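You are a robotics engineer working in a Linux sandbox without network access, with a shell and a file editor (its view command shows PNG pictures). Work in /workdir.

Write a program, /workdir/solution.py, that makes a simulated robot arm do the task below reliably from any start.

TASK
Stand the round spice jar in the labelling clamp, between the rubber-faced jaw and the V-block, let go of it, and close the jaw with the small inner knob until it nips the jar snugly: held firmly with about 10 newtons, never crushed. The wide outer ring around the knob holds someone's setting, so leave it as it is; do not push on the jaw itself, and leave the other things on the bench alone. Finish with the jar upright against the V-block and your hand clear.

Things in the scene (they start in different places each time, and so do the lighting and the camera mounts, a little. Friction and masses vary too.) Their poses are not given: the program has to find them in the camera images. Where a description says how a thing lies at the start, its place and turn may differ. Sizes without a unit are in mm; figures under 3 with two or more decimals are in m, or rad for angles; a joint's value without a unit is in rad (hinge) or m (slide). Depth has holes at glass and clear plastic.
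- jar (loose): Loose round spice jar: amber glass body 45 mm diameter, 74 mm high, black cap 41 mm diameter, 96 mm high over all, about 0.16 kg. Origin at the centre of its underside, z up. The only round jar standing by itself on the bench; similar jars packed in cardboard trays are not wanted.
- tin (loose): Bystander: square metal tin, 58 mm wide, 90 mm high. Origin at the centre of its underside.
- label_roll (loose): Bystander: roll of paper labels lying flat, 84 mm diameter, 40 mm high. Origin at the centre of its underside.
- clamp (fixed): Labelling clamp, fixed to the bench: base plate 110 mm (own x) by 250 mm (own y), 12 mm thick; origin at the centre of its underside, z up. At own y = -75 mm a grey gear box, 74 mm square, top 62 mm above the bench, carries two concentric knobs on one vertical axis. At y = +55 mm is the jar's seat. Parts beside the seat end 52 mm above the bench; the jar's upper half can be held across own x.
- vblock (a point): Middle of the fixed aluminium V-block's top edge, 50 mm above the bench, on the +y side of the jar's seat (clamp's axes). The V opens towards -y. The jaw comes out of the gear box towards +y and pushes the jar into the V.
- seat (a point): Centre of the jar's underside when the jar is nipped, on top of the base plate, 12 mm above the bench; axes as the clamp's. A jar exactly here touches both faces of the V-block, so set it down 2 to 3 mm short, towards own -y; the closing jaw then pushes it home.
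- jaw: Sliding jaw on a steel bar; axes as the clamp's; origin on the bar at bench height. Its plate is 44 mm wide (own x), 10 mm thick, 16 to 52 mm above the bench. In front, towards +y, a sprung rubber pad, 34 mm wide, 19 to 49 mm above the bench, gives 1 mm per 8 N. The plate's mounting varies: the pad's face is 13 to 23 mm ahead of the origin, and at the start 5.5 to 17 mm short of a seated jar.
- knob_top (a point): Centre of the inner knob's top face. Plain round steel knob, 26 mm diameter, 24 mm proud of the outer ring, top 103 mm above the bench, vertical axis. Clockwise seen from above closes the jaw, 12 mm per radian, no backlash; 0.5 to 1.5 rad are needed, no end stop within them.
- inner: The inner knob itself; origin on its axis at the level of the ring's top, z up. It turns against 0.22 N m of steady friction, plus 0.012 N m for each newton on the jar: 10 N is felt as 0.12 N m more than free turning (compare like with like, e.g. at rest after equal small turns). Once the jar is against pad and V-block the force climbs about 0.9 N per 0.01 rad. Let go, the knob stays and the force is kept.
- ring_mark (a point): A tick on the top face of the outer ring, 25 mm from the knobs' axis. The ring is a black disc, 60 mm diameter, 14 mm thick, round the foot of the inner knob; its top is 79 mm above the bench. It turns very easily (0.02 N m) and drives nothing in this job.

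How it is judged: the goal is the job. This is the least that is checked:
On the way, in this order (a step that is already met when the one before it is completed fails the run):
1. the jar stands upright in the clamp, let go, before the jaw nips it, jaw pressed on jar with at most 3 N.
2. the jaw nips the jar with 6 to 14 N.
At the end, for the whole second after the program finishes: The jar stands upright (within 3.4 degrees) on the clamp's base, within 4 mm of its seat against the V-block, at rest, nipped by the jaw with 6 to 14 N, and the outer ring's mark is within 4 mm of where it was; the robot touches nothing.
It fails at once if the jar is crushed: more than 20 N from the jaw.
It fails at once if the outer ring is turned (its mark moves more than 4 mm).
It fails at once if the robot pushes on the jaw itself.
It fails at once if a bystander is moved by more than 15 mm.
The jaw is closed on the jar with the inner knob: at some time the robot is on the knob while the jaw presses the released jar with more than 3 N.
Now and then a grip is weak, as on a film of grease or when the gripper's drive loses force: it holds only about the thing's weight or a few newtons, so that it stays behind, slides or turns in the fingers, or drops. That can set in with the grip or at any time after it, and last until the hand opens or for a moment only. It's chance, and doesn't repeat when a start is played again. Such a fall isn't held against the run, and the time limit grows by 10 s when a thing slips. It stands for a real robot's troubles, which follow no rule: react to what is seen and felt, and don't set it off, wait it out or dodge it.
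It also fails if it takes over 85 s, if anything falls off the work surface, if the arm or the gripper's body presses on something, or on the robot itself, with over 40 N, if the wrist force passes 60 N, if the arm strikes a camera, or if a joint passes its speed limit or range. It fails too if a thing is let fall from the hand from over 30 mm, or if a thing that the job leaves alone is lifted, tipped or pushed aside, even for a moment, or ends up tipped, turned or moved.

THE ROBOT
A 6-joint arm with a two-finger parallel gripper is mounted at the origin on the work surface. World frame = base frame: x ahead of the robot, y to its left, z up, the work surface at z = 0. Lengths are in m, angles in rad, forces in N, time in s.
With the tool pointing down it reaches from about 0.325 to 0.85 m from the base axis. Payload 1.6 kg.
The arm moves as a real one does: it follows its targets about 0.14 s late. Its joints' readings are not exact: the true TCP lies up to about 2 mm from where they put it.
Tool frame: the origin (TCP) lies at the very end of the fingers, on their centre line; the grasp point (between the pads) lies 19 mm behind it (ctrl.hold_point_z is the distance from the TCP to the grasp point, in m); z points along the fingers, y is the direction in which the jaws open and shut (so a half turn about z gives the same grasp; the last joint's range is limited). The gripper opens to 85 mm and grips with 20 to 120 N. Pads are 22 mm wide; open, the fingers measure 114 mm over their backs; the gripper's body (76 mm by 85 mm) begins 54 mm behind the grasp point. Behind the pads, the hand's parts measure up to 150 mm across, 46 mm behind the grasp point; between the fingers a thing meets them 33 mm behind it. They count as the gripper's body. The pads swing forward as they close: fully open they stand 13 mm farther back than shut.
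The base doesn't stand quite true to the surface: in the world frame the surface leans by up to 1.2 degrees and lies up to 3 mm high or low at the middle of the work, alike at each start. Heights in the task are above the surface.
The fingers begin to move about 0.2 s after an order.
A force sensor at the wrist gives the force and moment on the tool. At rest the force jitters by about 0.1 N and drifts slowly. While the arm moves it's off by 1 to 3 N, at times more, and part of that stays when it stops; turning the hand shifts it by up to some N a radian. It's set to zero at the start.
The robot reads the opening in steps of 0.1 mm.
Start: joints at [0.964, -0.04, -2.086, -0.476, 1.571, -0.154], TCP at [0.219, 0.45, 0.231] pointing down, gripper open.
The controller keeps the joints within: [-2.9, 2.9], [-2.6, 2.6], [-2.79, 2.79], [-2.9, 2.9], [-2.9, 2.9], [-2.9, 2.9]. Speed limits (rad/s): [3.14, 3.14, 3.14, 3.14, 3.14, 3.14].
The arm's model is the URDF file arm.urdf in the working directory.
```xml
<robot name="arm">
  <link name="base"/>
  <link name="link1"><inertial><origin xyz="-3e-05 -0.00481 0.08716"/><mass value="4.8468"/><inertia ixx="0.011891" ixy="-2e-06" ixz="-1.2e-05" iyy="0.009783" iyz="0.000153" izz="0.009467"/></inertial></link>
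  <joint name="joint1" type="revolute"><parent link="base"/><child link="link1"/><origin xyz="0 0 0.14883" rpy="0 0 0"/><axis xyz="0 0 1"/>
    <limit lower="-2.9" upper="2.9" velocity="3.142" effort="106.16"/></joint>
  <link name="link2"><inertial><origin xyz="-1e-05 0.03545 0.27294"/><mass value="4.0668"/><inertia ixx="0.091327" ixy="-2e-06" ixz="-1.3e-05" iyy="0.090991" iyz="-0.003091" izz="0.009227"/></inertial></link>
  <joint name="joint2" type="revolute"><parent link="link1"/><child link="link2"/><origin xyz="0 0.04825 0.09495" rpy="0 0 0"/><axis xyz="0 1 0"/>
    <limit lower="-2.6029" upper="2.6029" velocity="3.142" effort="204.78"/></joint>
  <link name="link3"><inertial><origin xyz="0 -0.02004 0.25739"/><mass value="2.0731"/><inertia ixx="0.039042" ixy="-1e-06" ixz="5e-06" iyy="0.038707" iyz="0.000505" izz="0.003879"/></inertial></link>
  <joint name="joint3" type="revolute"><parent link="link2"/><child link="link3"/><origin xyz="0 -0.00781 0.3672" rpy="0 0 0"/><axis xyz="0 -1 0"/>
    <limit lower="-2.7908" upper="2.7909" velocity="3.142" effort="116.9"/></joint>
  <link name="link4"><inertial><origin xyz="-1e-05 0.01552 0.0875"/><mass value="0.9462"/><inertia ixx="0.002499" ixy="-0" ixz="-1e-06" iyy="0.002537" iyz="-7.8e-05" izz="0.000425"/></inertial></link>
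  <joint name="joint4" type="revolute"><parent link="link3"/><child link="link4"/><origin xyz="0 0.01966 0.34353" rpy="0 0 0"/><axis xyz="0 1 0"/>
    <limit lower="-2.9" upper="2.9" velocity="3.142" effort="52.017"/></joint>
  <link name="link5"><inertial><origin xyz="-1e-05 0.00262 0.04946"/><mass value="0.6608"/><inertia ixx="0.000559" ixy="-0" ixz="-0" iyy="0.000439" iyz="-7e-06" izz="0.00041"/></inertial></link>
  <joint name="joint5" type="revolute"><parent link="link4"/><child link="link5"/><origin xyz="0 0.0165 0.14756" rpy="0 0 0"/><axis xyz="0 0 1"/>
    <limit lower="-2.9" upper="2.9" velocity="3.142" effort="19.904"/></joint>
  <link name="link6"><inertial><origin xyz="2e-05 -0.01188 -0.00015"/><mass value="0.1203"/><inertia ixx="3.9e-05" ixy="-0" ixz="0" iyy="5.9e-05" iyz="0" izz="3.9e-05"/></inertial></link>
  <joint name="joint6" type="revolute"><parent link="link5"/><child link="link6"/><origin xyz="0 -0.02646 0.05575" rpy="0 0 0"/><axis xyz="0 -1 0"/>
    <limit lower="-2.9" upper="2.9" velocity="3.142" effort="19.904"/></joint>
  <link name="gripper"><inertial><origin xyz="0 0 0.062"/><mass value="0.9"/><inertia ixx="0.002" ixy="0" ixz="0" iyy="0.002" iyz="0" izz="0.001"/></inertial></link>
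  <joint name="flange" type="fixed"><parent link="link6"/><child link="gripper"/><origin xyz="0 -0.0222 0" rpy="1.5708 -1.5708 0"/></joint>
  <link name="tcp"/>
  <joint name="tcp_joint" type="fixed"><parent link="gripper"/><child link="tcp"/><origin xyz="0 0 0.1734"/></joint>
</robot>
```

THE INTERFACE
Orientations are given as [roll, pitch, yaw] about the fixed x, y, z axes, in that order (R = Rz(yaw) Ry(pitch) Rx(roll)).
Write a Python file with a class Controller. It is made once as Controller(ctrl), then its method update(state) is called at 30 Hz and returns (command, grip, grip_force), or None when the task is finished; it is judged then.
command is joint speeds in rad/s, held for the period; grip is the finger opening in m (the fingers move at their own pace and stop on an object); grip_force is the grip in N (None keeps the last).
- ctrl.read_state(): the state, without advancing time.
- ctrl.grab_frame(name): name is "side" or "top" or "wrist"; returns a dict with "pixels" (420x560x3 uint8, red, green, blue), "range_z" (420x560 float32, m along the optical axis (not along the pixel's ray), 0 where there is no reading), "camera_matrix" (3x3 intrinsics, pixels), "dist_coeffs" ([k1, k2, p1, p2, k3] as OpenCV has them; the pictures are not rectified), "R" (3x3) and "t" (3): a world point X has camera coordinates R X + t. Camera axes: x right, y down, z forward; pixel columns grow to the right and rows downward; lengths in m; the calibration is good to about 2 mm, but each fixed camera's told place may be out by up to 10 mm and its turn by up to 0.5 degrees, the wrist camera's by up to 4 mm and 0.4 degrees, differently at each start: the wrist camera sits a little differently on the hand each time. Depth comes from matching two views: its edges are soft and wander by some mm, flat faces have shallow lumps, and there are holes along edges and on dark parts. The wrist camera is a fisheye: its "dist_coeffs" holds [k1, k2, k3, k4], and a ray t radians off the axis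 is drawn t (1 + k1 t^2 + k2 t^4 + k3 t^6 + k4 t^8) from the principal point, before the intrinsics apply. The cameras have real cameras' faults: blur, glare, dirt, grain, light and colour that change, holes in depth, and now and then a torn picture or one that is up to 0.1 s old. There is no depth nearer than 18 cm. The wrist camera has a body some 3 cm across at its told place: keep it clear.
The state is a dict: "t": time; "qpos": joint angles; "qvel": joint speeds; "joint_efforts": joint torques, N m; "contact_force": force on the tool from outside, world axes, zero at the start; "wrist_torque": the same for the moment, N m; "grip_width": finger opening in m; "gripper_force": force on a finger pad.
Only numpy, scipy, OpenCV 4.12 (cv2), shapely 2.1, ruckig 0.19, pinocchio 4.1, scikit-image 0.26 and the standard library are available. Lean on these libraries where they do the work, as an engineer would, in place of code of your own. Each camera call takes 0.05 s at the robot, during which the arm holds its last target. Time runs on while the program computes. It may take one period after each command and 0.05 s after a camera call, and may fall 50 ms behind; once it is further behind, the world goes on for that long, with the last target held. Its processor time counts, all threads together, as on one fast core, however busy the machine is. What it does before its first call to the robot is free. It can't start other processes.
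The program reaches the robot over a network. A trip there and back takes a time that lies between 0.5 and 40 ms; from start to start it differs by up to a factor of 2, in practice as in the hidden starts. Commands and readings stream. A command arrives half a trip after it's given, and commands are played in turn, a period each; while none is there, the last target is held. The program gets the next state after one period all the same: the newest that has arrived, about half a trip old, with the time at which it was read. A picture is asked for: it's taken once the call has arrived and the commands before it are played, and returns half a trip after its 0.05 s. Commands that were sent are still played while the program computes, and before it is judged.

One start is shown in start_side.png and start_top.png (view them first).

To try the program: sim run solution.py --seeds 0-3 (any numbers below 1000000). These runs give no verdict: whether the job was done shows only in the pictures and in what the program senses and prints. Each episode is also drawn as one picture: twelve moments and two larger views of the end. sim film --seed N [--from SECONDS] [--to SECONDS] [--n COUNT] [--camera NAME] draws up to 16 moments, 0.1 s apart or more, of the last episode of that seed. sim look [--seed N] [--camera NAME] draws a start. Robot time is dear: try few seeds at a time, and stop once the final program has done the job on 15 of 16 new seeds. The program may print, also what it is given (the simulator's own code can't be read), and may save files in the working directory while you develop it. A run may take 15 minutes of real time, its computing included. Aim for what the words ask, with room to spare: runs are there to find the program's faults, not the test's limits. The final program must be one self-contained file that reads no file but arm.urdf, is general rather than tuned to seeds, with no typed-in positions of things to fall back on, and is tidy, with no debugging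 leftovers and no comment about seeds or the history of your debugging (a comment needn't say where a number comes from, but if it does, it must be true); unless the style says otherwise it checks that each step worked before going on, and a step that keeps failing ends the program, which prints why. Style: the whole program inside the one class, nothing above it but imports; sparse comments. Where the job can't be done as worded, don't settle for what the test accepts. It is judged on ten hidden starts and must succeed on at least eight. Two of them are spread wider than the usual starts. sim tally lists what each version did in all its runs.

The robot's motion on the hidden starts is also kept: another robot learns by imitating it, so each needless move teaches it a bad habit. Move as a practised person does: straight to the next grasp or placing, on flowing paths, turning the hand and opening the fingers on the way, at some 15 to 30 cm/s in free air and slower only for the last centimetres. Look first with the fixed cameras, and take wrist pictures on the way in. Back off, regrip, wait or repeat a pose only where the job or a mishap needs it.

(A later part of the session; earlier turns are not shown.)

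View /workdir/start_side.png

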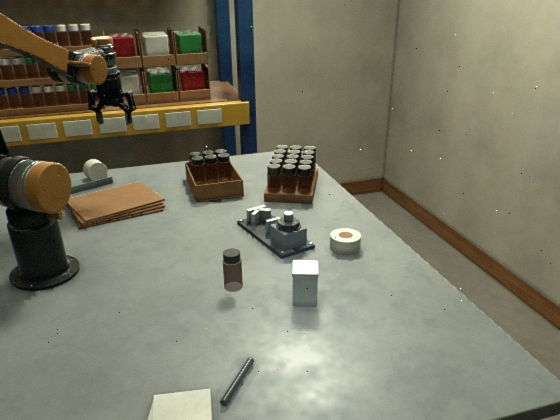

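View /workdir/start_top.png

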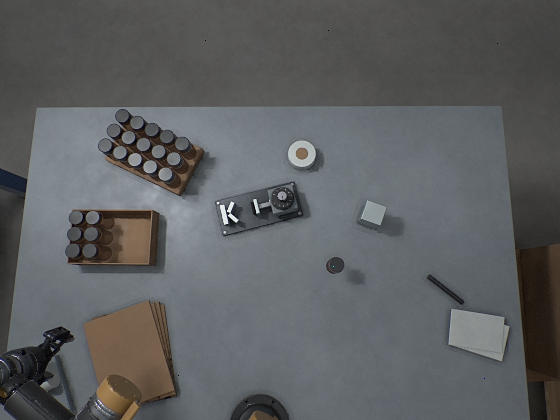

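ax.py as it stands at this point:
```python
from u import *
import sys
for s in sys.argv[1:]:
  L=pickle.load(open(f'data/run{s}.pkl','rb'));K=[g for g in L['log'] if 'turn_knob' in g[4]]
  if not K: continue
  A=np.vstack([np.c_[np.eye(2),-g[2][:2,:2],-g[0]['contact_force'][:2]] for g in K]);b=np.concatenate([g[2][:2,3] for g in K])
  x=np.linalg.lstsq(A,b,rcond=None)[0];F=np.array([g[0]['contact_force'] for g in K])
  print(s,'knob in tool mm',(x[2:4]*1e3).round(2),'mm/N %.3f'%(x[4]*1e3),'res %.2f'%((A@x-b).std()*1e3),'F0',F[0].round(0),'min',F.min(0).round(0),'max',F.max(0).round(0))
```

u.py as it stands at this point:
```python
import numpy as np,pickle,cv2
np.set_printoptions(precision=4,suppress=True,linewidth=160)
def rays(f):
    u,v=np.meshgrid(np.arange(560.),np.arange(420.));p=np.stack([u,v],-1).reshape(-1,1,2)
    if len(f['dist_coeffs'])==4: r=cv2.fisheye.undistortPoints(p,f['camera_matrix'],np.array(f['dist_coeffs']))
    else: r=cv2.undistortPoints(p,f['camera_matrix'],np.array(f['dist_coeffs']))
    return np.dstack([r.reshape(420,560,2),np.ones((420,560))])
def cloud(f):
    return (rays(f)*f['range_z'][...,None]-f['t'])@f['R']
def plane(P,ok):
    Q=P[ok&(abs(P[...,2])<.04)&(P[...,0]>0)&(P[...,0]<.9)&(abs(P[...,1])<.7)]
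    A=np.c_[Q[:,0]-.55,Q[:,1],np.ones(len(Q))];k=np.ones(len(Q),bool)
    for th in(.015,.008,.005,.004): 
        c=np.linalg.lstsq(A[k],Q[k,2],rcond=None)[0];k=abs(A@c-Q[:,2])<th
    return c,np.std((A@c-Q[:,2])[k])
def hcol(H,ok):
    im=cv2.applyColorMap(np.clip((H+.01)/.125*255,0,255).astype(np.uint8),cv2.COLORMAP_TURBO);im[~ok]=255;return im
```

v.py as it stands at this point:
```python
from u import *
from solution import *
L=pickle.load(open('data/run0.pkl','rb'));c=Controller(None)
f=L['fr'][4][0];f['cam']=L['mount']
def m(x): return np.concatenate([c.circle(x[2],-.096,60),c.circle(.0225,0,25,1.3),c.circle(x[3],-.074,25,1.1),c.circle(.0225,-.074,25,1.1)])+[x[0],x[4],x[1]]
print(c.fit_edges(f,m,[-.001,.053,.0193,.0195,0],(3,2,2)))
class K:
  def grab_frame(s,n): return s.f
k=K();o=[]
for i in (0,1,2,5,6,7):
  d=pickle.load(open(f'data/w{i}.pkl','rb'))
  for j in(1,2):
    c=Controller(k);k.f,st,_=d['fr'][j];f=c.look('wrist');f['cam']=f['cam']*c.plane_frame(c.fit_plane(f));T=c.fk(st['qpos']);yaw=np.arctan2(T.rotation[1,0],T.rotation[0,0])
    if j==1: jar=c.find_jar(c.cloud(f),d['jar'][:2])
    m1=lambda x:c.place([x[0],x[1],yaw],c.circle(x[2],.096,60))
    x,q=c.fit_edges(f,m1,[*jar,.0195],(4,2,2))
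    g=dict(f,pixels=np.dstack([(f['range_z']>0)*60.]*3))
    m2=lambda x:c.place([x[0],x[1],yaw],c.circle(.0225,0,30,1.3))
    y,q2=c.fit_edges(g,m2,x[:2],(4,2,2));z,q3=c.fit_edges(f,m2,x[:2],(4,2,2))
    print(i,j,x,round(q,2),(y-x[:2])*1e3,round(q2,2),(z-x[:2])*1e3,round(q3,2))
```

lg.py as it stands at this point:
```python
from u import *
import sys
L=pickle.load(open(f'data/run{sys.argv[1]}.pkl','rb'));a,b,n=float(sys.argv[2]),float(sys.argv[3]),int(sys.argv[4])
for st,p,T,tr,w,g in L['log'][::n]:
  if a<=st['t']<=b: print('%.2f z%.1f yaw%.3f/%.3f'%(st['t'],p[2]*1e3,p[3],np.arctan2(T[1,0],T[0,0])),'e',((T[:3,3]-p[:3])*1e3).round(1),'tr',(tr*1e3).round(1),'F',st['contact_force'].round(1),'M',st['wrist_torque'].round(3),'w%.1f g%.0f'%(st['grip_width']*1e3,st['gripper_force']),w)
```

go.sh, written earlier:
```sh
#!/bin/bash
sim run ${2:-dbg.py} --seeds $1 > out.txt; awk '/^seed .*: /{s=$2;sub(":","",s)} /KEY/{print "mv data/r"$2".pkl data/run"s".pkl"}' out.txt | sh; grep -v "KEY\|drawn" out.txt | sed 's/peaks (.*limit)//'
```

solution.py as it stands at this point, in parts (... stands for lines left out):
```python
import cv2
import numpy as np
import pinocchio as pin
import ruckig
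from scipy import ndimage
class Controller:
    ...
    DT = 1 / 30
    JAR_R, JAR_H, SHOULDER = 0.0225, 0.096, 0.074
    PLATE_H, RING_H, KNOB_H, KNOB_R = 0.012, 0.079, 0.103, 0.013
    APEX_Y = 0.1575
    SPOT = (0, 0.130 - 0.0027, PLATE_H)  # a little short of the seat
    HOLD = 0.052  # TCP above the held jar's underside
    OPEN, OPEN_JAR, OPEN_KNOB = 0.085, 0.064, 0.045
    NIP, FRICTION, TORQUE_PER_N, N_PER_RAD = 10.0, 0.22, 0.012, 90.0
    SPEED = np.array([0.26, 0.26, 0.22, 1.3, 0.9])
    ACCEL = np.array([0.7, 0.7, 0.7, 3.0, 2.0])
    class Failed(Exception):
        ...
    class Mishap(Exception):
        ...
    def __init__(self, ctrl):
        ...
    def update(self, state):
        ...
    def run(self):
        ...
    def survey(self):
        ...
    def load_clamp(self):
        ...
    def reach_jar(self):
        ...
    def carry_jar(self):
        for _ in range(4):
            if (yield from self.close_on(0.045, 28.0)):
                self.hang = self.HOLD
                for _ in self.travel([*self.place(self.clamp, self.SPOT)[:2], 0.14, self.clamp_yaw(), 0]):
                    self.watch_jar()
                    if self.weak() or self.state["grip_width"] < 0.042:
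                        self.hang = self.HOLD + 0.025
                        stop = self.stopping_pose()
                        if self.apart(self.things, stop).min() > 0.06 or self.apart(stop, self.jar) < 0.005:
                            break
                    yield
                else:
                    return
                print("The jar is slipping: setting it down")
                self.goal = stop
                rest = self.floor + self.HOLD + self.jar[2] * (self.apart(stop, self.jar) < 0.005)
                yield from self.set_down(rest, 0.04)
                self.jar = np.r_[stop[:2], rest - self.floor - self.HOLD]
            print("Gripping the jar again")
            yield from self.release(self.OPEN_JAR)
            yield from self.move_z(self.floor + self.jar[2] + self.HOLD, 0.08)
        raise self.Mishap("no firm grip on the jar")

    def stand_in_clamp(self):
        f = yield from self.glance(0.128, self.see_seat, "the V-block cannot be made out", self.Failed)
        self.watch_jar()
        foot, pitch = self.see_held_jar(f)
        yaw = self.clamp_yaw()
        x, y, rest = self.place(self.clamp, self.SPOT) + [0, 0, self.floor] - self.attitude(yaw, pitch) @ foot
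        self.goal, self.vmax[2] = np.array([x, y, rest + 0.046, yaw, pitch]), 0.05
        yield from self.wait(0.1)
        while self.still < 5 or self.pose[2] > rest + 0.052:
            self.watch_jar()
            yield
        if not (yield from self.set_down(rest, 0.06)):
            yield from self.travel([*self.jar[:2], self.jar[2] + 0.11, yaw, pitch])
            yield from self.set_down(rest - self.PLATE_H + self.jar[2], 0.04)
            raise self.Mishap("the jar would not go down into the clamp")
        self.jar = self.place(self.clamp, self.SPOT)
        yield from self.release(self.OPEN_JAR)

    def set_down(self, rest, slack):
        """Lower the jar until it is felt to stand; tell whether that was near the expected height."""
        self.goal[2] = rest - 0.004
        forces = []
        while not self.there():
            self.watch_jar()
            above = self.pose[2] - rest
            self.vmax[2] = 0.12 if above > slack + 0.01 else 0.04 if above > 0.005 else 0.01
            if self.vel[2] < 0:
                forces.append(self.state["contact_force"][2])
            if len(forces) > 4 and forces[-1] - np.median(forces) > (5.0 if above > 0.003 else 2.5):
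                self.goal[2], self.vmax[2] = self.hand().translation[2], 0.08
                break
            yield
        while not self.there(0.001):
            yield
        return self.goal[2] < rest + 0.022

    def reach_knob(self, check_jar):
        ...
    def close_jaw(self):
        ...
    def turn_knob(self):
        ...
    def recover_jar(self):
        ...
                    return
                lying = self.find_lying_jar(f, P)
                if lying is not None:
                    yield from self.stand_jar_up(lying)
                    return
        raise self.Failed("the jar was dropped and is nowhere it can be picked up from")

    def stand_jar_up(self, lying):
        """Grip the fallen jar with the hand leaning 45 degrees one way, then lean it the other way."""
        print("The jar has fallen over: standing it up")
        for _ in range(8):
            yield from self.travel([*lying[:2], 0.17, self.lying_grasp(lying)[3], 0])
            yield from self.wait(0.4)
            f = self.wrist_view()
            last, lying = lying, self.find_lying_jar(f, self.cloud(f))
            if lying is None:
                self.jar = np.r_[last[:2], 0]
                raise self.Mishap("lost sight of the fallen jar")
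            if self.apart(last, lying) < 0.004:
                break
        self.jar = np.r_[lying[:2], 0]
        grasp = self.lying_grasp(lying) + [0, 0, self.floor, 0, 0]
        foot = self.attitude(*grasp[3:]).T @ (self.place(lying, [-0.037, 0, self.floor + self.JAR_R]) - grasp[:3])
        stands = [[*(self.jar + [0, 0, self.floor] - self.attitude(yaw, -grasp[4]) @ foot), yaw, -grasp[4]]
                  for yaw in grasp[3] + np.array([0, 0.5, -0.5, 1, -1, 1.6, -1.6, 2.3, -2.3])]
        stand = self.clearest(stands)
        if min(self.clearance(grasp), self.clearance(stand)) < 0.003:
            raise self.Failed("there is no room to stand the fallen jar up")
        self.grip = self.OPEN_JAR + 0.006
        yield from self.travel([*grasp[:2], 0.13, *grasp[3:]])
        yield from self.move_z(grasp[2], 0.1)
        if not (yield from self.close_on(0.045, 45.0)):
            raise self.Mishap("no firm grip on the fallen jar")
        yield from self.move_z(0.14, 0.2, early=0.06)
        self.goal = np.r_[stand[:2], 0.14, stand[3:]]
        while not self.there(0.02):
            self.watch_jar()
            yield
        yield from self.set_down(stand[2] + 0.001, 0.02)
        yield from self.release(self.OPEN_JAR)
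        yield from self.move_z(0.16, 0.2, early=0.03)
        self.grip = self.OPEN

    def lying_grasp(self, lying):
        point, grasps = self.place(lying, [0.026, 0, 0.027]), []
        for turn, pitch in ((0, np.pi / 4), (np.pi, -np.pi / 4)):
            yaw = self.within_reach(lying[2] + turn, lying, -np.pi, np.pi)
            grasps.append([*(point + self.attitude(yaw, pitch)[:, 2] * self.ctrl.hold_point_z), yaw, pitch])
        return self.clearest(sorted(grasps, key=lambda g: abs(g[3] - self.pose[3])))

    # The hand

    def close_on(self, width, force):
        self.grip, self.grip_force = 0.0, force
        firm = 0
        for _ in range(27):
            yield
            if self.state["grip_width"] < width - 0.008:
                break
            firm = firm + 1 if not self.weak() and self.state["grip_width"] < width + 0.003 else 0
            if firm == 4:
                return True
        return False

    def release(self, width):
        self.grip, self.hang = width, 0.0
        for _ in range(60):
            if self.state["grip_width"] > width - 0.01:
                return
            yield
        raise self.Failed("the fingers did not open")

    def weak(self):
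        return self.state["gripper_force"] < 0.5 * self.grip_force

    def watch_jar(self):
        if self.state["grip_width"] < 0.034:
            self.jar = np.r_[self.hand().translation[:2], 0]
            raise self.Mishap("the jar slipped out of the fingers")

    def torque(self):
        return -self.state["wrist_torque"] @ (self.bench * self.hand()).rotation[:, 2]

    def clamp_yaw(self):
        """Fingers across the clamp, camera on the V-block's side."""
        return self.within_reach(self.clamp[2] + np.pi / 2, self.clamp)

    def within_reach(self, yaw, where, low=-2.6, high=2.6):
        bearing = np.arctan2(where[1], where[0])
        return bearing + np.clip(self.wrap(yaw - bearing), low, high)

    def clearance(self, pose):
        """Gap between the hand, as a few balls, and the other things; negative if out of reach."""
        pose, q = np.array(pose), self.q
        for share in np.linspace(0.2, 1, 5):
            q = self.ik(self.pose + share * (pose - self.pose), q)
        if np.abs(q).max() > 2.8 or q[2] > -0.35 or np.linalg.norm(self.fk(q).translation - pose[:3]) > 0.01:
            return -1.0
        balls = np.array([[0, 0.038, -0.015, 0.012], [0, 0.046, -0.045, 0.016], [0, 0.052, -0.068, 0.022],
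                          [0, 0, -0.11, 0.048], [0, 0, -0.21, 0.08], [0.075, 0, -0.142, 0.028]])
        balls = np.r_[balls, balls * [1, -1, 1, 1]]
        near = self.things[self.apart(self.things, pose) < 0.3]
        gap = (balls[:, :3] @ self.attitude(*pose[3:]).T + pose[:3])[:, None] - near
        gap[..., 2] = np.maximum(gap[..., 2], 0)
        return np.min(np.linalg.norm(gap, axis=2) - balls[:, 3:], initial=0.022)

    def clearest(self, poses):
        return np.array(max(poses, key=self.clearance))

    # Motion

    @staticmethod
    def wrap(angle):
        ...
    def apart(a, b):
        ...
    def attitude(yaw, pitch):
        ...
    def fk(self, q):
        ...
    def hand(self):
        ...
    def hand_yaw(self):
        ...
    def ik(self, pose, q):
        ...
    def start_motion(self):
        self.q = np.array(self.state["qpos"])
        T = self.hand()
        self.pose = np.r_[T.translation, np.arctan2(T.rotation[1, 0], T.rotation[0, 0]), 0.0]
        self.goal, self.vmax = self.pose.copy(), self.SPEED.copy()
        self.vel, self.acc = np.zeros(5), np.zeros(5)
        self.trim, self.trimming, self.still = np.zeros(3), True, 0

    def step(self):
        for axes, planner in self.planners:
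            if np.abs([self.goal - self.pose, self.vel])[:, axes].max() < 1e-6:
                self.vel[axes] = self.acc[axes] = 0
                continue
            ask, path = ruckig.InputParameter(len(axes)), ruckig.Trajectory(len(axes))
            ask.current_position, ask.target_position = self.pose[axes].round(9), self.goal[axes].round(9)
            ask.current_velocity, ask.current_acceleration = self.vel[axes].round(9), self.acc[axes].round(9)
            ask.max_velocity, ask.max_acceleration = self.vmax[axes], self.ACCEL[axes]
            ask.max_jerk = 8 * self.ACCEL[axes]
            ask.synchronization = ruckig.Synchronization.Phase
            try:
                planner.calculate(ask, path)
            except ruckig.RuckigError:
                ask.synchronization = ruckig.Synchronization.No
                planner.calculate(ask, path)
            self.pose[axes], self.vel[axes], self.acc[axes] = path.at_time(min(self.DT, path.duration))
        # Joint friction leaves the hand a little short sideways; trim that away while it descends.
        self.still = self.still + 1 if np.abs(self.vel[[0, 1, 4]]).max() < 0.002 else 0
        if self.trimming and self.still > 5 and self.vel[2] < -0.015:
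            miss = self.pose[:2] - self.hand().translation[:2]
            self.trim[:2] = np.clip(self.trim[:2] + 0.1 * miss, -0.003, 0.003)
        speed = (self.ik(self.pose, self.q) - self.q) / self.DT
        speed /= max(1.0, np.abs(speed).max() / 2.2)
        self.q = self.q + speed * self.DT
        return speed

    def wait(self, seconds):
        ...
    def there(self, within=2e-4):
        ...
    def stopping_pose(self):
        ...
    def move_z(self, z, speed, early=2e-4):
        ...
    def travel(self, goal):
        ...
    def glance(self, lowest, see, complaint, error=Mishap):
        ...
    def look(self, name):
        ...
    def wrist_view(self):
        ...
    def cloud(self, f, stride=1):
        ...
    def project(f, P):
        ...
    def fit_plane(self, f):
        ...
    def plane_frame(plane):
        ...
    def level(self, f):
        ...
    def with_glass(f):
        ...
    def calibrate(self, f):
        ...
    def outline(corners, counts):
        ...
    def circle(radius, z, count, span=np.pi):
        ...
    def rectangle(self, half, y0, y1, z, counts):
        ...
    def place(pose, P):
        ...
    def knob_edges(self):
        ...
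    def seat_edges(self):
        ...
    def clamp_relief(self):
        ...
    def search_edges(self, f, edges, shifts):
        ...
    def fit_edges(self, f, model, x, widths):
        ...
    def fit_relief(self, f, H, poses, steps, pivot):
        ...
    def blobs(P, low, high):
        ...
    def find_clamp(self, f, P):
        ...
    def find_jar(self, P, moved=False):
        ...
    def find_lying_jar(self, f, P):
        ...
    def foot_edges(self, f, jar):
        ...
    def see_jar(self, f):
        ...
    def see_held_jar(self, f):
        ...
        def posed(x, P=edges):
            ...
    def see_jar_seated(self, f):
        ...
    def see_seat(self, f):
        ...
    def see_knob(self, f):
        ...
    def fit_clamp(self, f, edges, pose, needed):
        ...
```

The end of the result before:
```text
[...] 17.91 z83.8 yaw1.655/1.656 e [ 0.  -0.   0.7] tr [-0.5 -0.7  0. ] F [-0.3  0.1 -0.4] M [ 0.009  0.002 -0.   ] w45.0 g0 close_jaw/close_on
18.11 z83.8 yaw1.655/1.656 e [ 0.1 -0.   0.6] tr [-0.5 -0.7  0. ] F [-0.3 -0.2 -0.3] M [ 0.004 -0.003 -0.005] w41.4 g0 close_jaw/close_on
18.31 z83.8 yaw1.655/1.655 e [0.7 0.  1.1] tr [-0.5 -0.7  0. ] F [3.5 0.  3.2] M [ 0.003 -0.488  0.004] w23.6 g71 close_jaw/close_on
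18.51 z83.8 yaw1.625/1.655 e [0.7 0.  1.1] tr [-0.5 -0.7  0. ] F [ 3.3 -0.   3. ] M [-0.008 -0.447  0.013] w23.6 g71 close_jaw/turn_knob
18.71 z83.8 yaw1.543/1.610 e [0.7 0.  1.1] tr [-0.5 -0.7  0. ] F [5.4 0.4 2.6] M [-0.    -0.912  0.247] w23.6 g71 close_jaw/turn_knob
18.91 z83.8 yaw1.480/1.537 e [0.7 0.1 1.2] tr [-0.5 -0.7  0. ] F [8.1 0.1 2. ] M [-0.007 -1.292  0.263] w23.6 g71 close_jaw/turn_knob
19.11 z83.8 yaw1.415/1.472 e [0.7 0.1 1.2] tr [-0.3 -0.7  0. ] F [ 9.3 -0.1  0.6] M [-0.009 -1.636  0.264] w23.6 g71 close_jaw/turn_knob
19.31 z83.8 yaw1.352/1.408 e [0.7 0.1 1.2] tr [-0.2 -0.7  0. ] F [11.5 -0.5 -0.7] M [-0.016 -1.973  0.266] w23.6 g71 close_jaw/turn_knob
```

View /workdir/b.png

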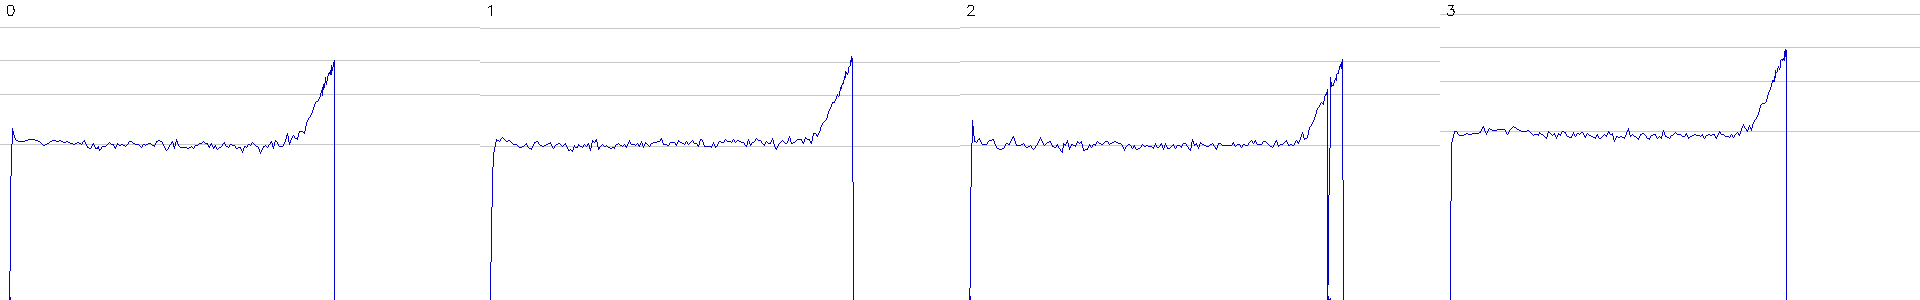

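```bash
cd /workdir; python3 ax.py 0 1 2 3; cat > edit.py <<'E'
s=open('solution.py').read()
def between(a,b,new):
    global s
    i=s.index(a);j=s.index(b,i) if b else len(s);s=s[:i]+new+s[j:]
def rep(a,b):
    global s
    assert s.count(a)==1,(a,s.count(a));s=s.replace(a,b)
between("    def stand_jar_up","    # The hand",'''    def stand_jar_up(self, lying):
        """Grip the fallen jar with the hand leaning 45 degrees one way, then lean it the other way."""
        print("The jar has fallen over: standing it up")
        for last_try in (False, True):
            lying = yield from self.see_jar_at_rest(lying)
            grasp = self.lying_grasp(lying, [0.026, 0, 0.027], np.pi / 4)
            foot = self.attitude(*grasp[3:]).T @ (self.place(lying, [-0.037, 0, self.floor + self.JAR_R]) - grasp[:3])
            stand = self.clearest([[*([*lying[:2], self.floor] - self.attitude(yaw, -grasp[4]) @ foot), yaw, -grasp[4]]
                                   for yaw in grasp[3] + np.array([0, 0.5, -0.5, 1, -1, 1.6, -1.6, 2.3, -2.3])])
            if min(self.clearance(grasp), self.clearance(stand)) > 0.01:
                break
            if last_try:
                raise self.Failed("there is no room to stand the fallen jar up")
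            lying = yield from self.move_into_open(lying)
        yield from self.grip_lying(grasp)
        yield from self.move_z(0.14, 0.2, early=0.06)
        self.goal = np.r_[stand[:2], 0.14, stand[3:]]
        while not self.there(0.02):
            self.watch_jar()
            yield
        yield from self.set_down(stand[2], 0.01, 0.02)
        yield from self.release(self.OPEN_JAR)
        yield from self.move_z(0.16, 0.2, early=0.03)
        self.grip = self.OPEN

    def see_jar_at_rest(self, lying):
        for _ in range(8):
            self.jar = np.r_[lying[:2], 0]
            yield from self.travel([*lying[:2], 0.18, self.pose[3], 0])
            yield from self.wait(0.4)
            f = self.wrist_view()
            lying = self.find_lying_jar(f, self.cloud(f))
            if lying is None:
                break
            if self.apart(lying, self.jar) < 0.004:
                return lying
        raise self.Mishap("the fallen jar has rolled on")

    def move_into_open(self, lying):
        grasp = self.lying_grasp(lying, [0, 0, 0.025], 0.0)
        spots = lying[:2] + np.mgrid[-8:9, -8:9].reshape(2, -1).T * 0.03
        spots = [p for p in spots if p[0] > 0.3 and 0.42 < np.hypot(*p) < 0.65]
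        if self.clearance(grasp) < 0.003 or not spots:
            raise self.Failed("there is no room to grip the fallen jar")
        spot = max(spots, key=lambda p: min(self.apart(self.things, p).min(), 0.16) - 0.1 * self.apart(p, lying))
        yield from self.grip_lying(grasp)
        self.hang = 0.02
        for _ in self.travel([*spot, 0.07, *grasp[3:]]):
            self.watch_jar()
            yield
        yield from self.set_down(grasp[2] + 0.001, 0.01, 0.02)
        yield from self.release(self.OPEN_JAR)
        return np.r_[spot, lying[2]]

    def lying_grasp(self, lying, point, lean):
        point, grasps = self.place(lying, point) + [0, 0, self.floor], []
        for turn, pitch in ((0, lean), (np.pi, -lean)):
            yaw = self.within_reach(lying[2] + turn, lying, -np.pi, np.pi)
            grasps.append([*(point + self.attitude(yaw, pitch)[:, 2] * self.ctrl.hold_point_z), yaw, pitch])
        return self.clearest(sorted(grasps, key=lambda g: abs(g[3] - self.pose[3])))

    def grip_lying(self, grasp):
        self.grip = self.OPEN_JAR
        yield from self.travel([*grasp[:2], 0.13, *grasp[3:]])
        yield from self.move_z(grasp[2], 0.1)
        if not (yield from self.close_on(0.045, 45.0)):
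            raise self.Mishap("no firm grip on the fallen jar")

''')
rep("self.set_down(rest, 0.04)","self.set_down(rest, 0.035, 0.022)")
rep("self.set_down(rest, 0.06)","self.set_down(rest, 0.06, 0.04)")
rep("self.jar[2], 0.04)","self.jar[2], 0.035, 0.022)")
rep("def set_down(self, rest, slack)","def set_down(self, rest, slack, speed)")
rep("else 0.04 if above > 0.005 else 0.01","else speed if above > 0.006 else 0.008")
rep('''    def step(self):
''','''    def step(self):
        vmax = np.maximum(self.vmax, np.abs(self.vel) - 0.3 * self.ACCEL * self.DT)
''')
rep("= self.vmax[axes], self.ACCEL","= vmax[axes], self.ACCEL")
open('solution.py','w').write(s)
E
python3 edit.py; cat > v.py <<'E'
from u import *
from solution import Controller
for ax,g,vs in((2,-.2,(.12,.04,.008)),(3,-1.5,(.45,.22,.08))):
  c=Controller(None);c.state=dict(qpos=np.array([0.964, -0.04, -2.086, -0.476, 1.571, -0.154]));c.start_motion();c.goal[ax]+=g
  for v in vs:
    c.vmax[ax]=v;o=[]
    for _ in range(15): c.step();o.append(c.vel[ax])
    print(np.array(o))
E
python3 v.py; echo "{742095:'drop24',1343419:'drop28'}" > modes.txt; ./go.sh 0,7 inj.py; grep drawn out.txt
```

```text
0 knob in tool mm [0.64 0.09] mm/N 0.014 res 0.00 F0 [ 1. -1.  5.] min [-5. -2.  5.] max [ 2.  0. 11.]
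1 knob in tool mm [0.65 0.02] mm/N 0.014 res 0.00 F0 [-3.  1.  7.] min [-9. -0.  6.] max [-3.  2. 12.]
2 knob in tool mm [ 0.29 -0.18] mm/N -0.026 res 0.06 F0 [-6. -0. 10.] min [-7. -1. -1.] max [ 0.  1. 11.]
3 knob in tool mm [-0.74  0.1 ] mm/N 0.014 res 0.00 F0 [3. 0. 3.] min [ 3. -2. -1.] max [12.  0.  4.]
[-0.0031 -0.0124 -0.028  -0.0496 -0.0729 -0.094  -0.1089 -0.1175 -0.12   -0.12   -0.12   -0.12   -0.12   -0.12   -0.12  ]
[-0.1169 -0.1078 -0.0957 -0.0828 -0.0694 -0.0557 -0.0419 -0.031  -0.0262 -0.0276 -0.0349 -0.0398 -0.04   -0.04   -0.04  ]
[-0.0369 -0.0278 -0.0157 -0.0028  0.0058  0.0082  0.0043 -0.0042 -0.008  -0.008  -0.008  -0.008  -0.008  -0.008  -0.008 ]
[-0.0133 -0.0533 -0.12   -0.2125 -0.3092 -0.3825 -0.4292 -0.4492 -0.45   -0.45   -0.45   -0.45   -0.45   -0.45   -0.45  ]
[-0.4367 -0.3977 -0.346  -0.2905 -0.233  -0.1837 -0.1595 -0.162  -0.1911 -0.217  -0.22   -0.22   -0.22   -0.22   -0.22  ]
[-0.2067 -0.1677 -0.116  -0.0605 -0.0237 -0.0135 -0.0301 -0.0655 -0.08   -0.08   -0.08   -0.08   -0.08   -0.08   -0.08  ]
seed 0: ran (27.92 s, 0.08 s of it while the program computed)
  : {'wrist_N': 11.94, 'joint_speed': 0.23}
  printed:
    4.1 calibrate [0.0001 0.     0.0001] q 0.97
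    4.1 see_jar [-0.001  -0.0022] q 1.00
    The jar is slipping: setting it down
    Mishap: the jar slipped out of the fingers
    9.8 calibrate [0.     0.     0.0001] q 0.96
    9.8 see_jar [-0.0019 -0.0013] q 1.00
    13.9 fit_clamp [ 0.4518  0.0639 -0.4267] q 0.96
    13.9 see_held_jar [-0.] q 0.89
    18.5 fit_clamp [ 0.4511  0.0637 -0.4252] q 0.69
    18.5 see_jar_seated [0.0002 0.0017] q 0.89
    Jar nipped with about 9.8 N after 1.16 rad
seed 7: ran (19.12 s, 0.07 s of it while the program computed)
  : {'wrist_N': 12.29, 'joint_speed': 0.39}
  printed:
    4.5 calibrate [-0.      0.0001  0.0006] q 0.91
    4.5 see_jar [-0.0003 -0.0028] q 1.00
    The jar is slipping: setting it down
    Mishap: the jar slipped out of the fingers
    The jar has fallen over: standing it up
    Giving up: there is no room to stand the fallen jar up
2 run
seed 0 drawn, picture: /workdir/pics/film_27_0.png
seed 7 drawn, picture: /workdir/pics/film_27_7.png
```

```bash
cd /workdir; python3 - <<'E'
s=open('solution.py').read()
a="        vmax = np.maximum(self.vmax, np.abs(self.vel) - 0.3 * self.ACCEL * self.DT)\n"
s=s.replace(a,'''        # Ease down to a lowered speed limit: the planner's own braking would undershoot it.
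        vmax = np.maximum(self.vmax, np.abs(self.vel) - 0.5 * self.ACCEL * self.DT)
        self.acc[(np.abs(self.vel) > vmax) & (self.acc * self.vel > 0)] = 0
        self.vel = np.clip(self.vel, -vmax, vmax)
''').replace("= vmax[axes], self.ACCEL","= vmax[axes].round(9), self.ACCEL")
open('solution.py','w').write(s)
E
python3 v.py; python3 lg.py 7 9 20 15 | cut -c1-30,90-200; python3 - <<'E'
from u import *
L=pickle.load(open('data/run7.pkl','rb'))
cv2.imwrite('a.png',np.hstack([f['pixels'][...,::-1] for f,_ in L['fr'][-3:]]))
E
```

View /workdir/pics/film_27_7.png

```text
[-0.0031 -0.0124 -0.028  -0.0496 -0.0729 -0.094  -0.1089 -0.1175 -0.12   -0.12   -0.12   -0.12   -0.12   -0.12   -0.12  ]
[-0.1083 -0.0967 -0.085  -0.0733 -0.0617 -0.05   -0.04   -0.04   -0.04   -0.04   -0.04   -0.04   -0.04   -0.04   -0.04  ]
[-0.0283 -0.0167 -0.008  -0.008  -0.008  -0.008  -0.008  -0.008  -0.008  -0.008  -0.008  -0.008  -0.008  -0.008  -0.008 ]
[-0.0133 -0.0533 -0.12   -0.2125 -0.3092 -0.3825 -0.4292 -0.4492 -0.45   -0.45   -0.45   -0.45   -0.45   -0.45   -0.45  ]
[-0.4  -0.35 -0.3  -0.25 -0.22 -0.22 -0.22 -0.22 -0.22 -0.22 -0.22 -0.22 -0.22 -0.22 -0.22]
[-0.17 -0.12 -0.08 -0.08 -0.08 -0.08 -0.08 -0.08 -0.08 -0.08 -0.08 -0.08 -0.08 -0.08 -0.08]
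9.28 z190.0 yaw1.329/1.330 e [0.011  0.006 -0.001] w85.0 g0 load_clamp/recover_jar/stand_jar_up/see_jar_at_rest/travel
9.82 z180.0 yaw1.329/1.331 e [.018 0.01  0.001] w85.0 g0 load_clamp/recover_jar/stand_jar_up/see_jar_at_rest/travel
10.38 z179.7 yaw1.330/1.330 e  0.009 -0.003  0.001] w85.0 g0 load_clamp/recover_jar/stand_jar_up/move_into_open/grip_lying/travel
10.88 z131.2 yaw1.703/1.515 e 0.015 0.001 0.004] w64.1 g0 load_clamp/recover_jar/stand_jar_up/move_into_open/grip_lying/travel
11.38 z130.0 yaw2.087/2.029 e 0.002 0.003 0.004] w64.1 g0 load_clamp/recover_jar/stand_jar_up/move_into_open/grip_lying/travel
11.88 z96.7 yaw2.089/2.090 e [0.014  0.007 -0.002] w64.1 g0 load_clamp/recover_jar/stand_jar_up/move_into_open/grip_lying/move_z
12.38 z46.7 yaw2.089/2.090 e [.009 0.012 0.005] w64.1 g0 load_clamp/recover_jar/stand_jar_up/move_into_open/grip_lying/move_z
12.88 z5.0 yaw2.089/2.090 e [-.016  0.001 -0.004] w64.1 g0 load_clamp/recover_jar/stand_jar_up/move_into_open/grip_lying/move_z
13.38 z4.9 yaw2.089/2.090 e [06  0.012 -0.004] w43.7 g47 load_clamp/recover_jar/stand_jar_up/move_into_open
13.88 z61.5 yaw2.089/2.094 e [ [ 0.183 -0.145 -0.003] w43.7 g46 load_clamp/recover_jar/stand_jar_up/move_into_open
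14.38 z70.0 yaw2.089/2.048 e [0.004 -0.009  0.005] w43.7 g46 load_clamp/recover_jar/stand_jar_up/move_into_open
14.88 z65.7 yaw2.089/1.863 e [42  0.041 -0.003] w43.7 g46 load_clamp/recover_jar/stand_jar_up/move_into_open/set_down
15.38 z9.7 yaw2.089/1.856 e [-.008 -0.003  0.004] w43.7 g46 load_clamp/recover_jar/stand_jar_up/move_into_open/set_down
15.88 z3.7 yaw2.089/1.856 e [ 376 0.216 0.002] w43.7 g48 load_clamp/recover_jar/stand_jar_up/move_into_open/set_down
16.38 z9.6 yaw2.089/1.856 e [-012 0.005 0.004] w63.9 g0 load_clamp/recover_jar/stand_jar_up/see_jar_at_rest/travel
16.88 z103.7 yaw2.089/1.855 e M [0.005 0.    0.005] w63.9 g0 load_clamp/recover_jar/stand_jar_up/see_jar_at_rest/travel
17.38 z179.7 yaw2.089/1.855 e M [ 0.009  0.007 -0.002] w63.9 g0 load_clamp/recover_jar/stand_jar_up/see_jar_at_rest/wait
```

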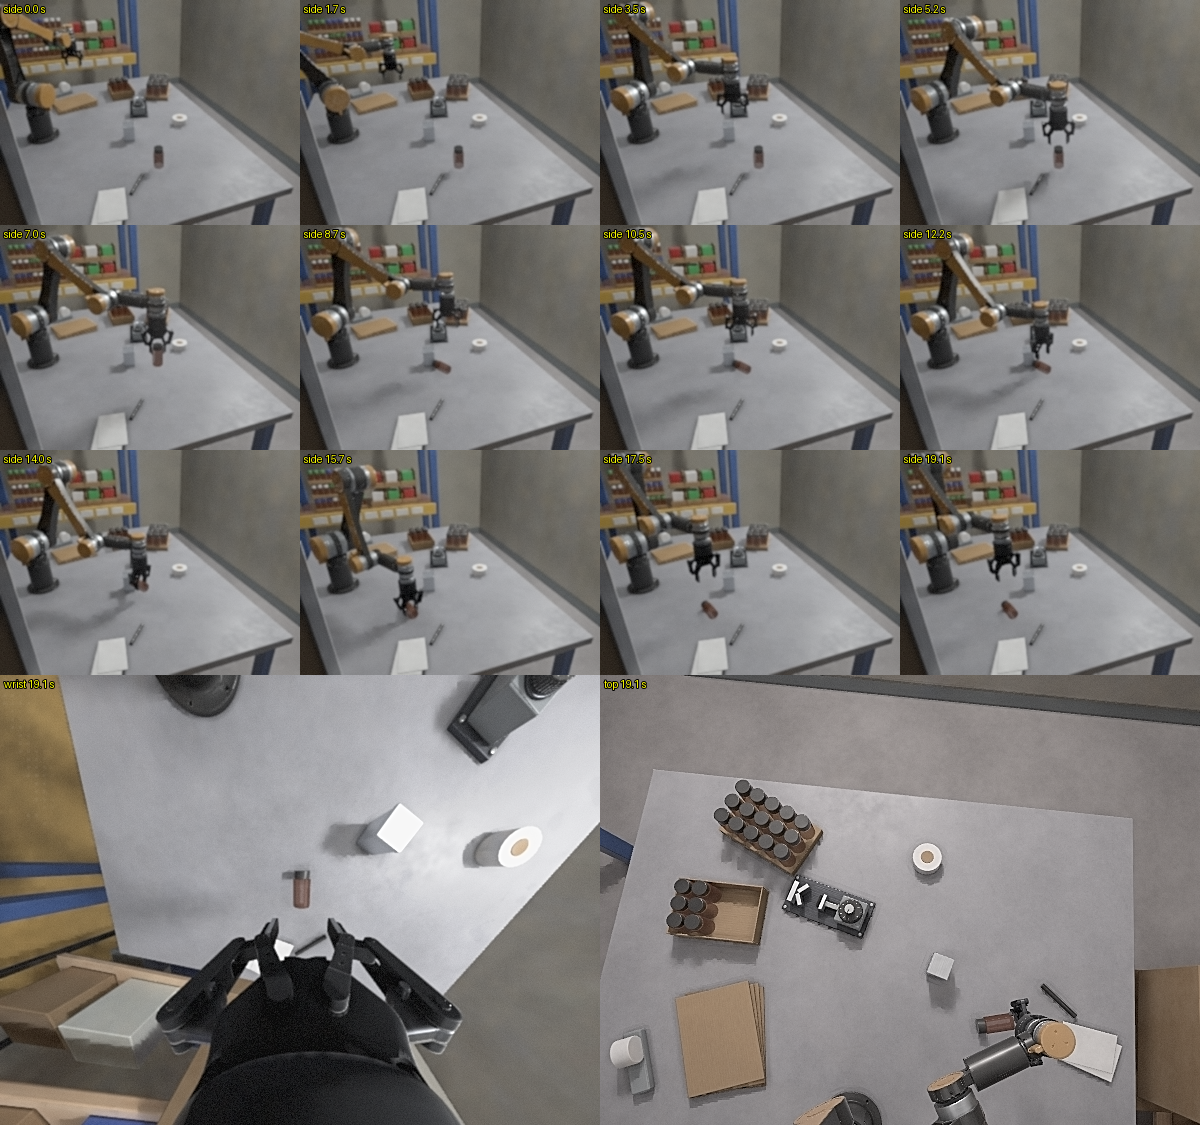

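```bash
cd /workdir; cat > edit.py <<'E'
s=open('solution.py').read()
def between(a,b,new):
    global s
    i=s.index(a);j=s.index(b,i) if b else len(s);s=s[:i]+new+s[j:]
def rep(a,b):
    global s
    assert s.count(a)==1,(a,s.count(a));s=s.replace(a,b)
rep('''        yield from self.grip_lying(grasp)
        self.hang = 0.02
        for _ in self.travel([*spot, 0.07, *grasp[3:]]):
''','''        # Laid across the arm, the jar lets the hand lean both ways.
        yaw = min(np.arctan2(spot[1], spot[0]) + np.array([-0.5, 0.5]) * np.pi, key=lambda a: abs(a - grasp[3]))
        yield from self.grip_lying(grasp)
        yield from self.move_z(0.12, 0.2, early=0.02)
        for _ in self.travel([*spot, 0.12, yaw, 0]):
''')
rep("return np.r_[spot, lying[2]]","return np.r_[spot, lying[2] + yaw - grasp[3]]")
rep("low=-2.6, high=2.6","low=-2.5, high=2.5")
between('        """Gap between the hand',"    def clearest",'''        """Gap between hand and wrist, as a few balls, and the other things; negative if out of reach."""
        pose, q = np.array(pose), self.q
        for share in np.linspace(0.2, 1, 5):
            q = self.ik(self.pose + share * (pose - self.pose), q)
        miss = np.linalg.norm(self.fk(q).translation - pose[:3])
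        wrist = [[*self.data.oMi[joint].translation, 0.075] for joint in (4, 5, 6)]
        if miss > 0.01 or np.abs(q).max() > 2.8 or not -2.6 < q[2] < -0.2 or wrist[0][2] < 0.11:
            return -1.0
        balls = np.array([[0, 0.038, -0.015, 0.012], [0, 0.046, -0.045, 0.016], [0, 0.052, -0.068, 0.022],
                          [0, 0, -0.11, 0.048], [0.075, 0, -0.142, 0.028]])
        balls = np.r_[balls, balls * [1, -1, 1, 1]]
        balls[:, :3] = balls[:, :3] @ self.attitude(*pose[3:]).T + pose[:3]
        balls = np.r_[balls, wrist]
        gap = balls[:, None, :3] - self.things[self.apart(self.things, pose) < 0.35]
        gap[..., 2] = np.maximum(gap[..., 2], 0)
        return np.min(np.linalg.norm(gap, axis=2) - balls[:, 3:], initial=0.022)

''')
rep("(self.ik(self.pose, self.q) - self.q) / self.DT","(np.clip(self.ik(self.pose, self.q), -limit, limit) - self.q) / self.DT")
rep("        speed = (np.clip","        limit = self.model.upperPositionLimit - 0.03\n        speed = (np.clip")
open('solution.py','w').write(s)
E
python3 edit.py; echo "{1232625:'drop30',1343419:'drop28'}" > modes.txt; ./go.sh 7 inj.py; grep drawn out.txt; cp $(grep drawn out.txt | awk '{print $NF}') a.png
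```

View /workdir/a.png

```text
seed 7: ran (20.68 s, 0.06 s of it while the program computed)
  : {'wrist_N': 6.59, 'joint_speed': 0.39}
  printed:
    4.5 calibrate [-0.      0.0001  0.0006] q 0.91
    4.5 see_jar [-0.0004 -0.0027] q 1.00
    The jar is slipping: setting it down
    Mishap: the jar slipped out of the fingers
    The jar has fallen over: standing it up
    Giving up: there is no room to stand the fallen jar up
1 run
seed 7 drawn, picture: /workdir/pics/film_28_7.png
```

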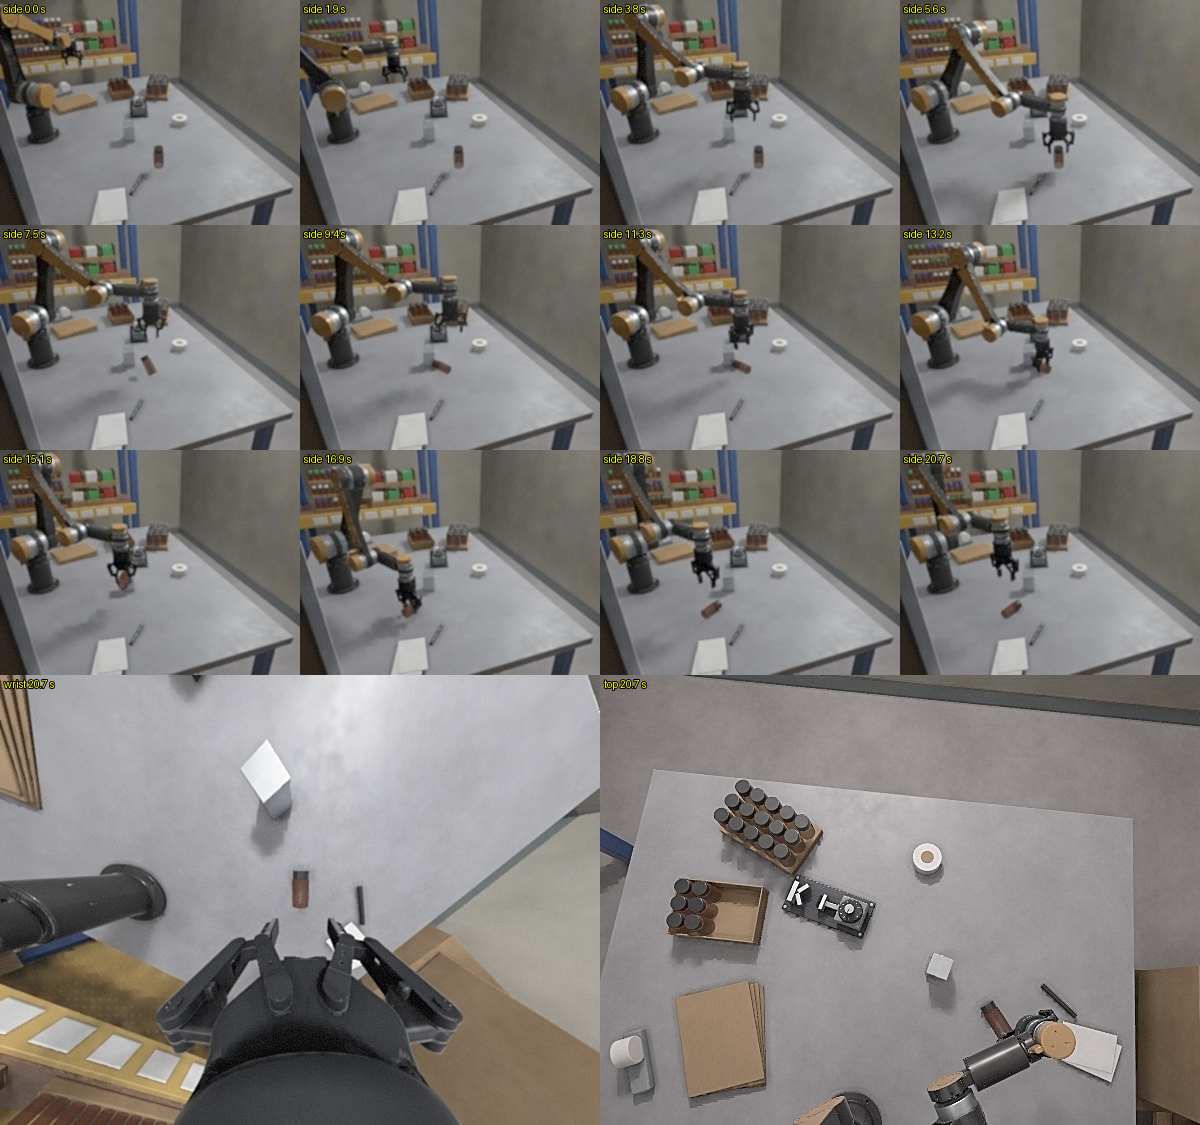

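```bash
cd /workdir; cat > v.py <<'E'
from u import *
from solution import Controller
c=Controller(None);c.state=dict(qpos=np.array([0.964, -0.04, -2.086, -0.476, 1.571, -0.154]));c.start_motion()
for r in(.33,.42,.5,.6,.7,.8):
 for h,p,z in((1.57,0,.05),(0,.785,.014),(.8,.785,.014),(1.2,.785,.014),(1.57,.785,.014),(-1.57,.785,.014),(-.8,.785,.014),(1.57,-.785,.05),(2.1,-.785,.05)):
  q=c.q;g=np.array([r,0,z,h,p])
  for s in np.linspace(.1,1,20):q=c.ik(c.pose+s*(g-c.pose),q)
  e=np.linalg.norm(c.fk(q).translation-g[:3]);print(r,h,p,q.round(2),'miss %.3f'%e,'j4z %.3f'%c.data.oMi[4].translation[2])
E
python3 v.py
```

```text
0.33 1.57 0 [-0.23  0.13 -2.81 -1.36  1.57 -1.8 ] miss 0.000 j4z 0.272
0.33 0 0.785 [-0.16  0.36 -2.14 -0.14  1.46 -0.11] miss 0.000 j4z 0.314
0.33 0.8 0.785 [ 0.08  0.32 -2.31 -0.41  1.09 -0.55] miss 0.000 j4z 0.293
0.33 1.2 0.785 [ 0.18  0.33 -2.49 -0.78  0.92 -0.86] miss 0.000 j4z 0.265
0.33 1.57 0.785 [ 0.23  0.54 -2.69 -1.43  0.81 -1.25] miss 0.000 j4z 0.217
0.33 -1.57 0.785 [-0.65  0.21 -2.61 -0.7   2.17  0.74] miss 0.000 j4z 0.277
0.33 -0.8 0.785 [-0.42  0.3  -2.26 -0.23  1.84  0.27] miss 0.000 j4z 0.309
0.33 1.57 -0.785 [-0.66  0.03 -2.59 -0.5   2.17 -2.4 ] miss 0.000 j4z 0.313
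0.33 2.1 -0.785 [-0.5   0.15 -2.32 -0.19  1.94 -2.74] miss 0.000 j4z 0.339
0.42 1.57 0 [-0.18  0.27 -2.54 -1.24  1.57 -1.75] miss 0.000 j4z 0.272
0.42 0 0.785 [-0.13  0.53 -1.83 -0.02  1.48 -0.09] miss 0.000 j4z 0.314
0.42 0.8 0.785 [ 0.07  0.48 -2.03 -0.3   1.08 -0.57] miss 0.000 j4z 0.292
0.42 1.2 0.785 [ 0.14  0.47 -2.24 -0.68  0.91 -0.9 ] miss 0.000 j4z 0.261
0.42 1.57 0.785 [ 0.19  0.59 -2.44 -1.27  0.8  -1.31] miss 0.000 j4z 0.208
0.42 -1.57 0.785 [-0.53  0.39 -2.39 -0.74  2.23  0.88] miss 0.000 j4z 0.263
0.42 -0.8 0.785 [-0.35  0.47 -1.98 -0.15  1.88  0.33] miss 0.000 j4z 0.307
0.42 1.57 -0.785 [-0.53  0.26 -2.38 -0.6   2.23 -2.26] miss 0.000 j4z 0.299
0.42 2.1 -0.785 [-0.41  0.34 -2.06 -0.16  2.   -2.67] miss 0.000 j4z 0.335
0.5 1.57 0 [-0.15  0.4  -2.3  -1.13  1.57 -1.72] miss 0.000 j4z 0.272
0.5 0 0.785 [-0.12  0.7  -1.53  0.12  1.49 -0.08] miss 0.000 j4z 0.314
0.5 0.8 0.785 [ 0.06  0.63 -1.76 -0.18  1.07 -0.57] miss 0.000 j4z 0.292
0.5 1.2 0.785 [ 0.12  0.59 -1.99 -0.57  0.9  -0.92] miss 0.000 j4z 0.258
0.5 1.57 0.785 [ 0.16  0.66 -2.21 -1.14  0.8  -1.35] miss 0.000 j4z 0.203
0.5 -1.57 0.785 [-0.45  0.52 -2.17 -0.71  2.26  0.97] miss 0.000 j4z 0.252
0.5 -0.8 0.785 [-0.31  0.62 -1.71 -0.04  1.91  0.36] miss 0.000 j4z 0.305
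0.5 1.57 -0.785 [-0.45  0.42 -2.16 -0.6   2.26 -2.17] miss 0.000 j4z 0.288
0.5 2.1 -0.785 [-0.36  0.5  -1.81 -0.09  2.03 -2.62] miss 0.000 j4z 0.332
0.6 1.57 0 [-0.13  0.56 -1.97 -0.96  1.57 -1.7 ] miss 0.000 j4z 0.272
0.6 0 0.785 [-0.1   0.94 -1.06  0.35  1.5  -0.07] miss 0.000 j4z 0.314
0.6 0.8 0.785 [ 0.05  0.83 -1.36  0.01  1.07 -0.58] miss 0.000 j4z 0.291
0.6 1.2 0.785 [ 0.11  0.76 -1.65 -0.4   0.89 -0.94] miss 0.000 j4z 0.256
0.6 1.57 0.785 [ 0.13  0.78 -1.89 -0.97  0.79 -1.38] miss 0.000 j4z 0.198
0.6 -1.57 0.785 [-0.38  0.69 -1.86 -0.62  2.29  1.06] miss 0.000 j4z 0.242
0.6 -0.8 0.785 [-0.26  0.83 -1.31  0.13  1.94  0.4 ] miss 0.000 j4z 0.304
0.6 1.57 -0.785 [-0.38  0.61 -1.86 -0.54  2.29 -2.08] miss 0.000 j4z 0.278
0.6 2.1 -0.785 [-0.31  0.72 -1.45  0.04  2.06 -2.57] miss 0.000 j4z 0.328
0.7 1.57 0 [-0.11  0.74 -1.61 -0.78  1.57 -1.68] miss 0.000 j4z 0.272
0.7 0 0.785 [-0.09  1.51  0.09  0.93  1.51 -0.06] miss 0.003 j4z 0.314
0.7 0.8 0.785 [ 0.04  1.1  -0.83  0.27  1.06 -0.59] miss 0.000 j4z 0.291
0.7 1.2 0.785 [ 0.09  0.96 -1.23 -0.2   0.89 -0.96] miss 0.000 j4z 0.254
0.7 1.57 0.785 [ 0.11  0.94 -1.53 -0.78  0.79 -1.41] miss 0.000 j4z 0.194
0.7 -1.57 0.785 [-0.33  0.87 -1.5  -0.49  2.3   1.12] miss 0.000 j4z 0.233
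0.7 -0.8 0.785 [-0.23  1.12 -0.76  0.4   1.96  0.42] miss 0.000 j4z 0.302
0.7 1.57 -0.785 [-0.33  0.8  -1.5  -0.42  2.3  -2.02] miss 0.000 j4z 0.269
0.7 2.1 -0.785 [-0.27  0.97 -0.98  0.24  2.09 -2.54] miss 0.000 j4z 0.325
0.8 1.57 0 [-0.1   0.96 -1.16 -0.56  1.57 -1.67] miss 0.000 j4z 0.272
0.8 0 0.785 [-0.08  2.16  1.37  1.56  1.51 -0.06] miss 0.262 j4z 0.282
0.8 0.8 0.785 [ 0.04  0.98 -0.97  0.25  1.06 -0.59] miss 0.128 j4z 0.320
0.8 1.2 0.785 [ 0.08  1.27 -0.59  0.12  0.88 -0.97] miss 0.000 j4z 0.252
0.8 1.57 0.785 [ 0.1   1.14 -1.07 -0.54  0.79 -1.43] miss 0.000 j4z 0.191
0.8 -1.57 0.785 [-0.29  1.1  -1.04 -0.29  2.32  1.17] miss 0.000 j4z 0.227
0.8 -0.8 0.785 [-0.21  0.6  -1.86 -0.19  1.98  0.45] miss 0.333 j4z 0.281
0.8 1.57 -0.785 [-0.29  1.04 -1.04 -0.24  2.32 -1.97] miss 0.000 j4z 0.262
0.8 2.1 -0.785 [-0.24  1.4  -0.12  0.66  2.1  -2.51] miss 0.014 j4z 0.321
```

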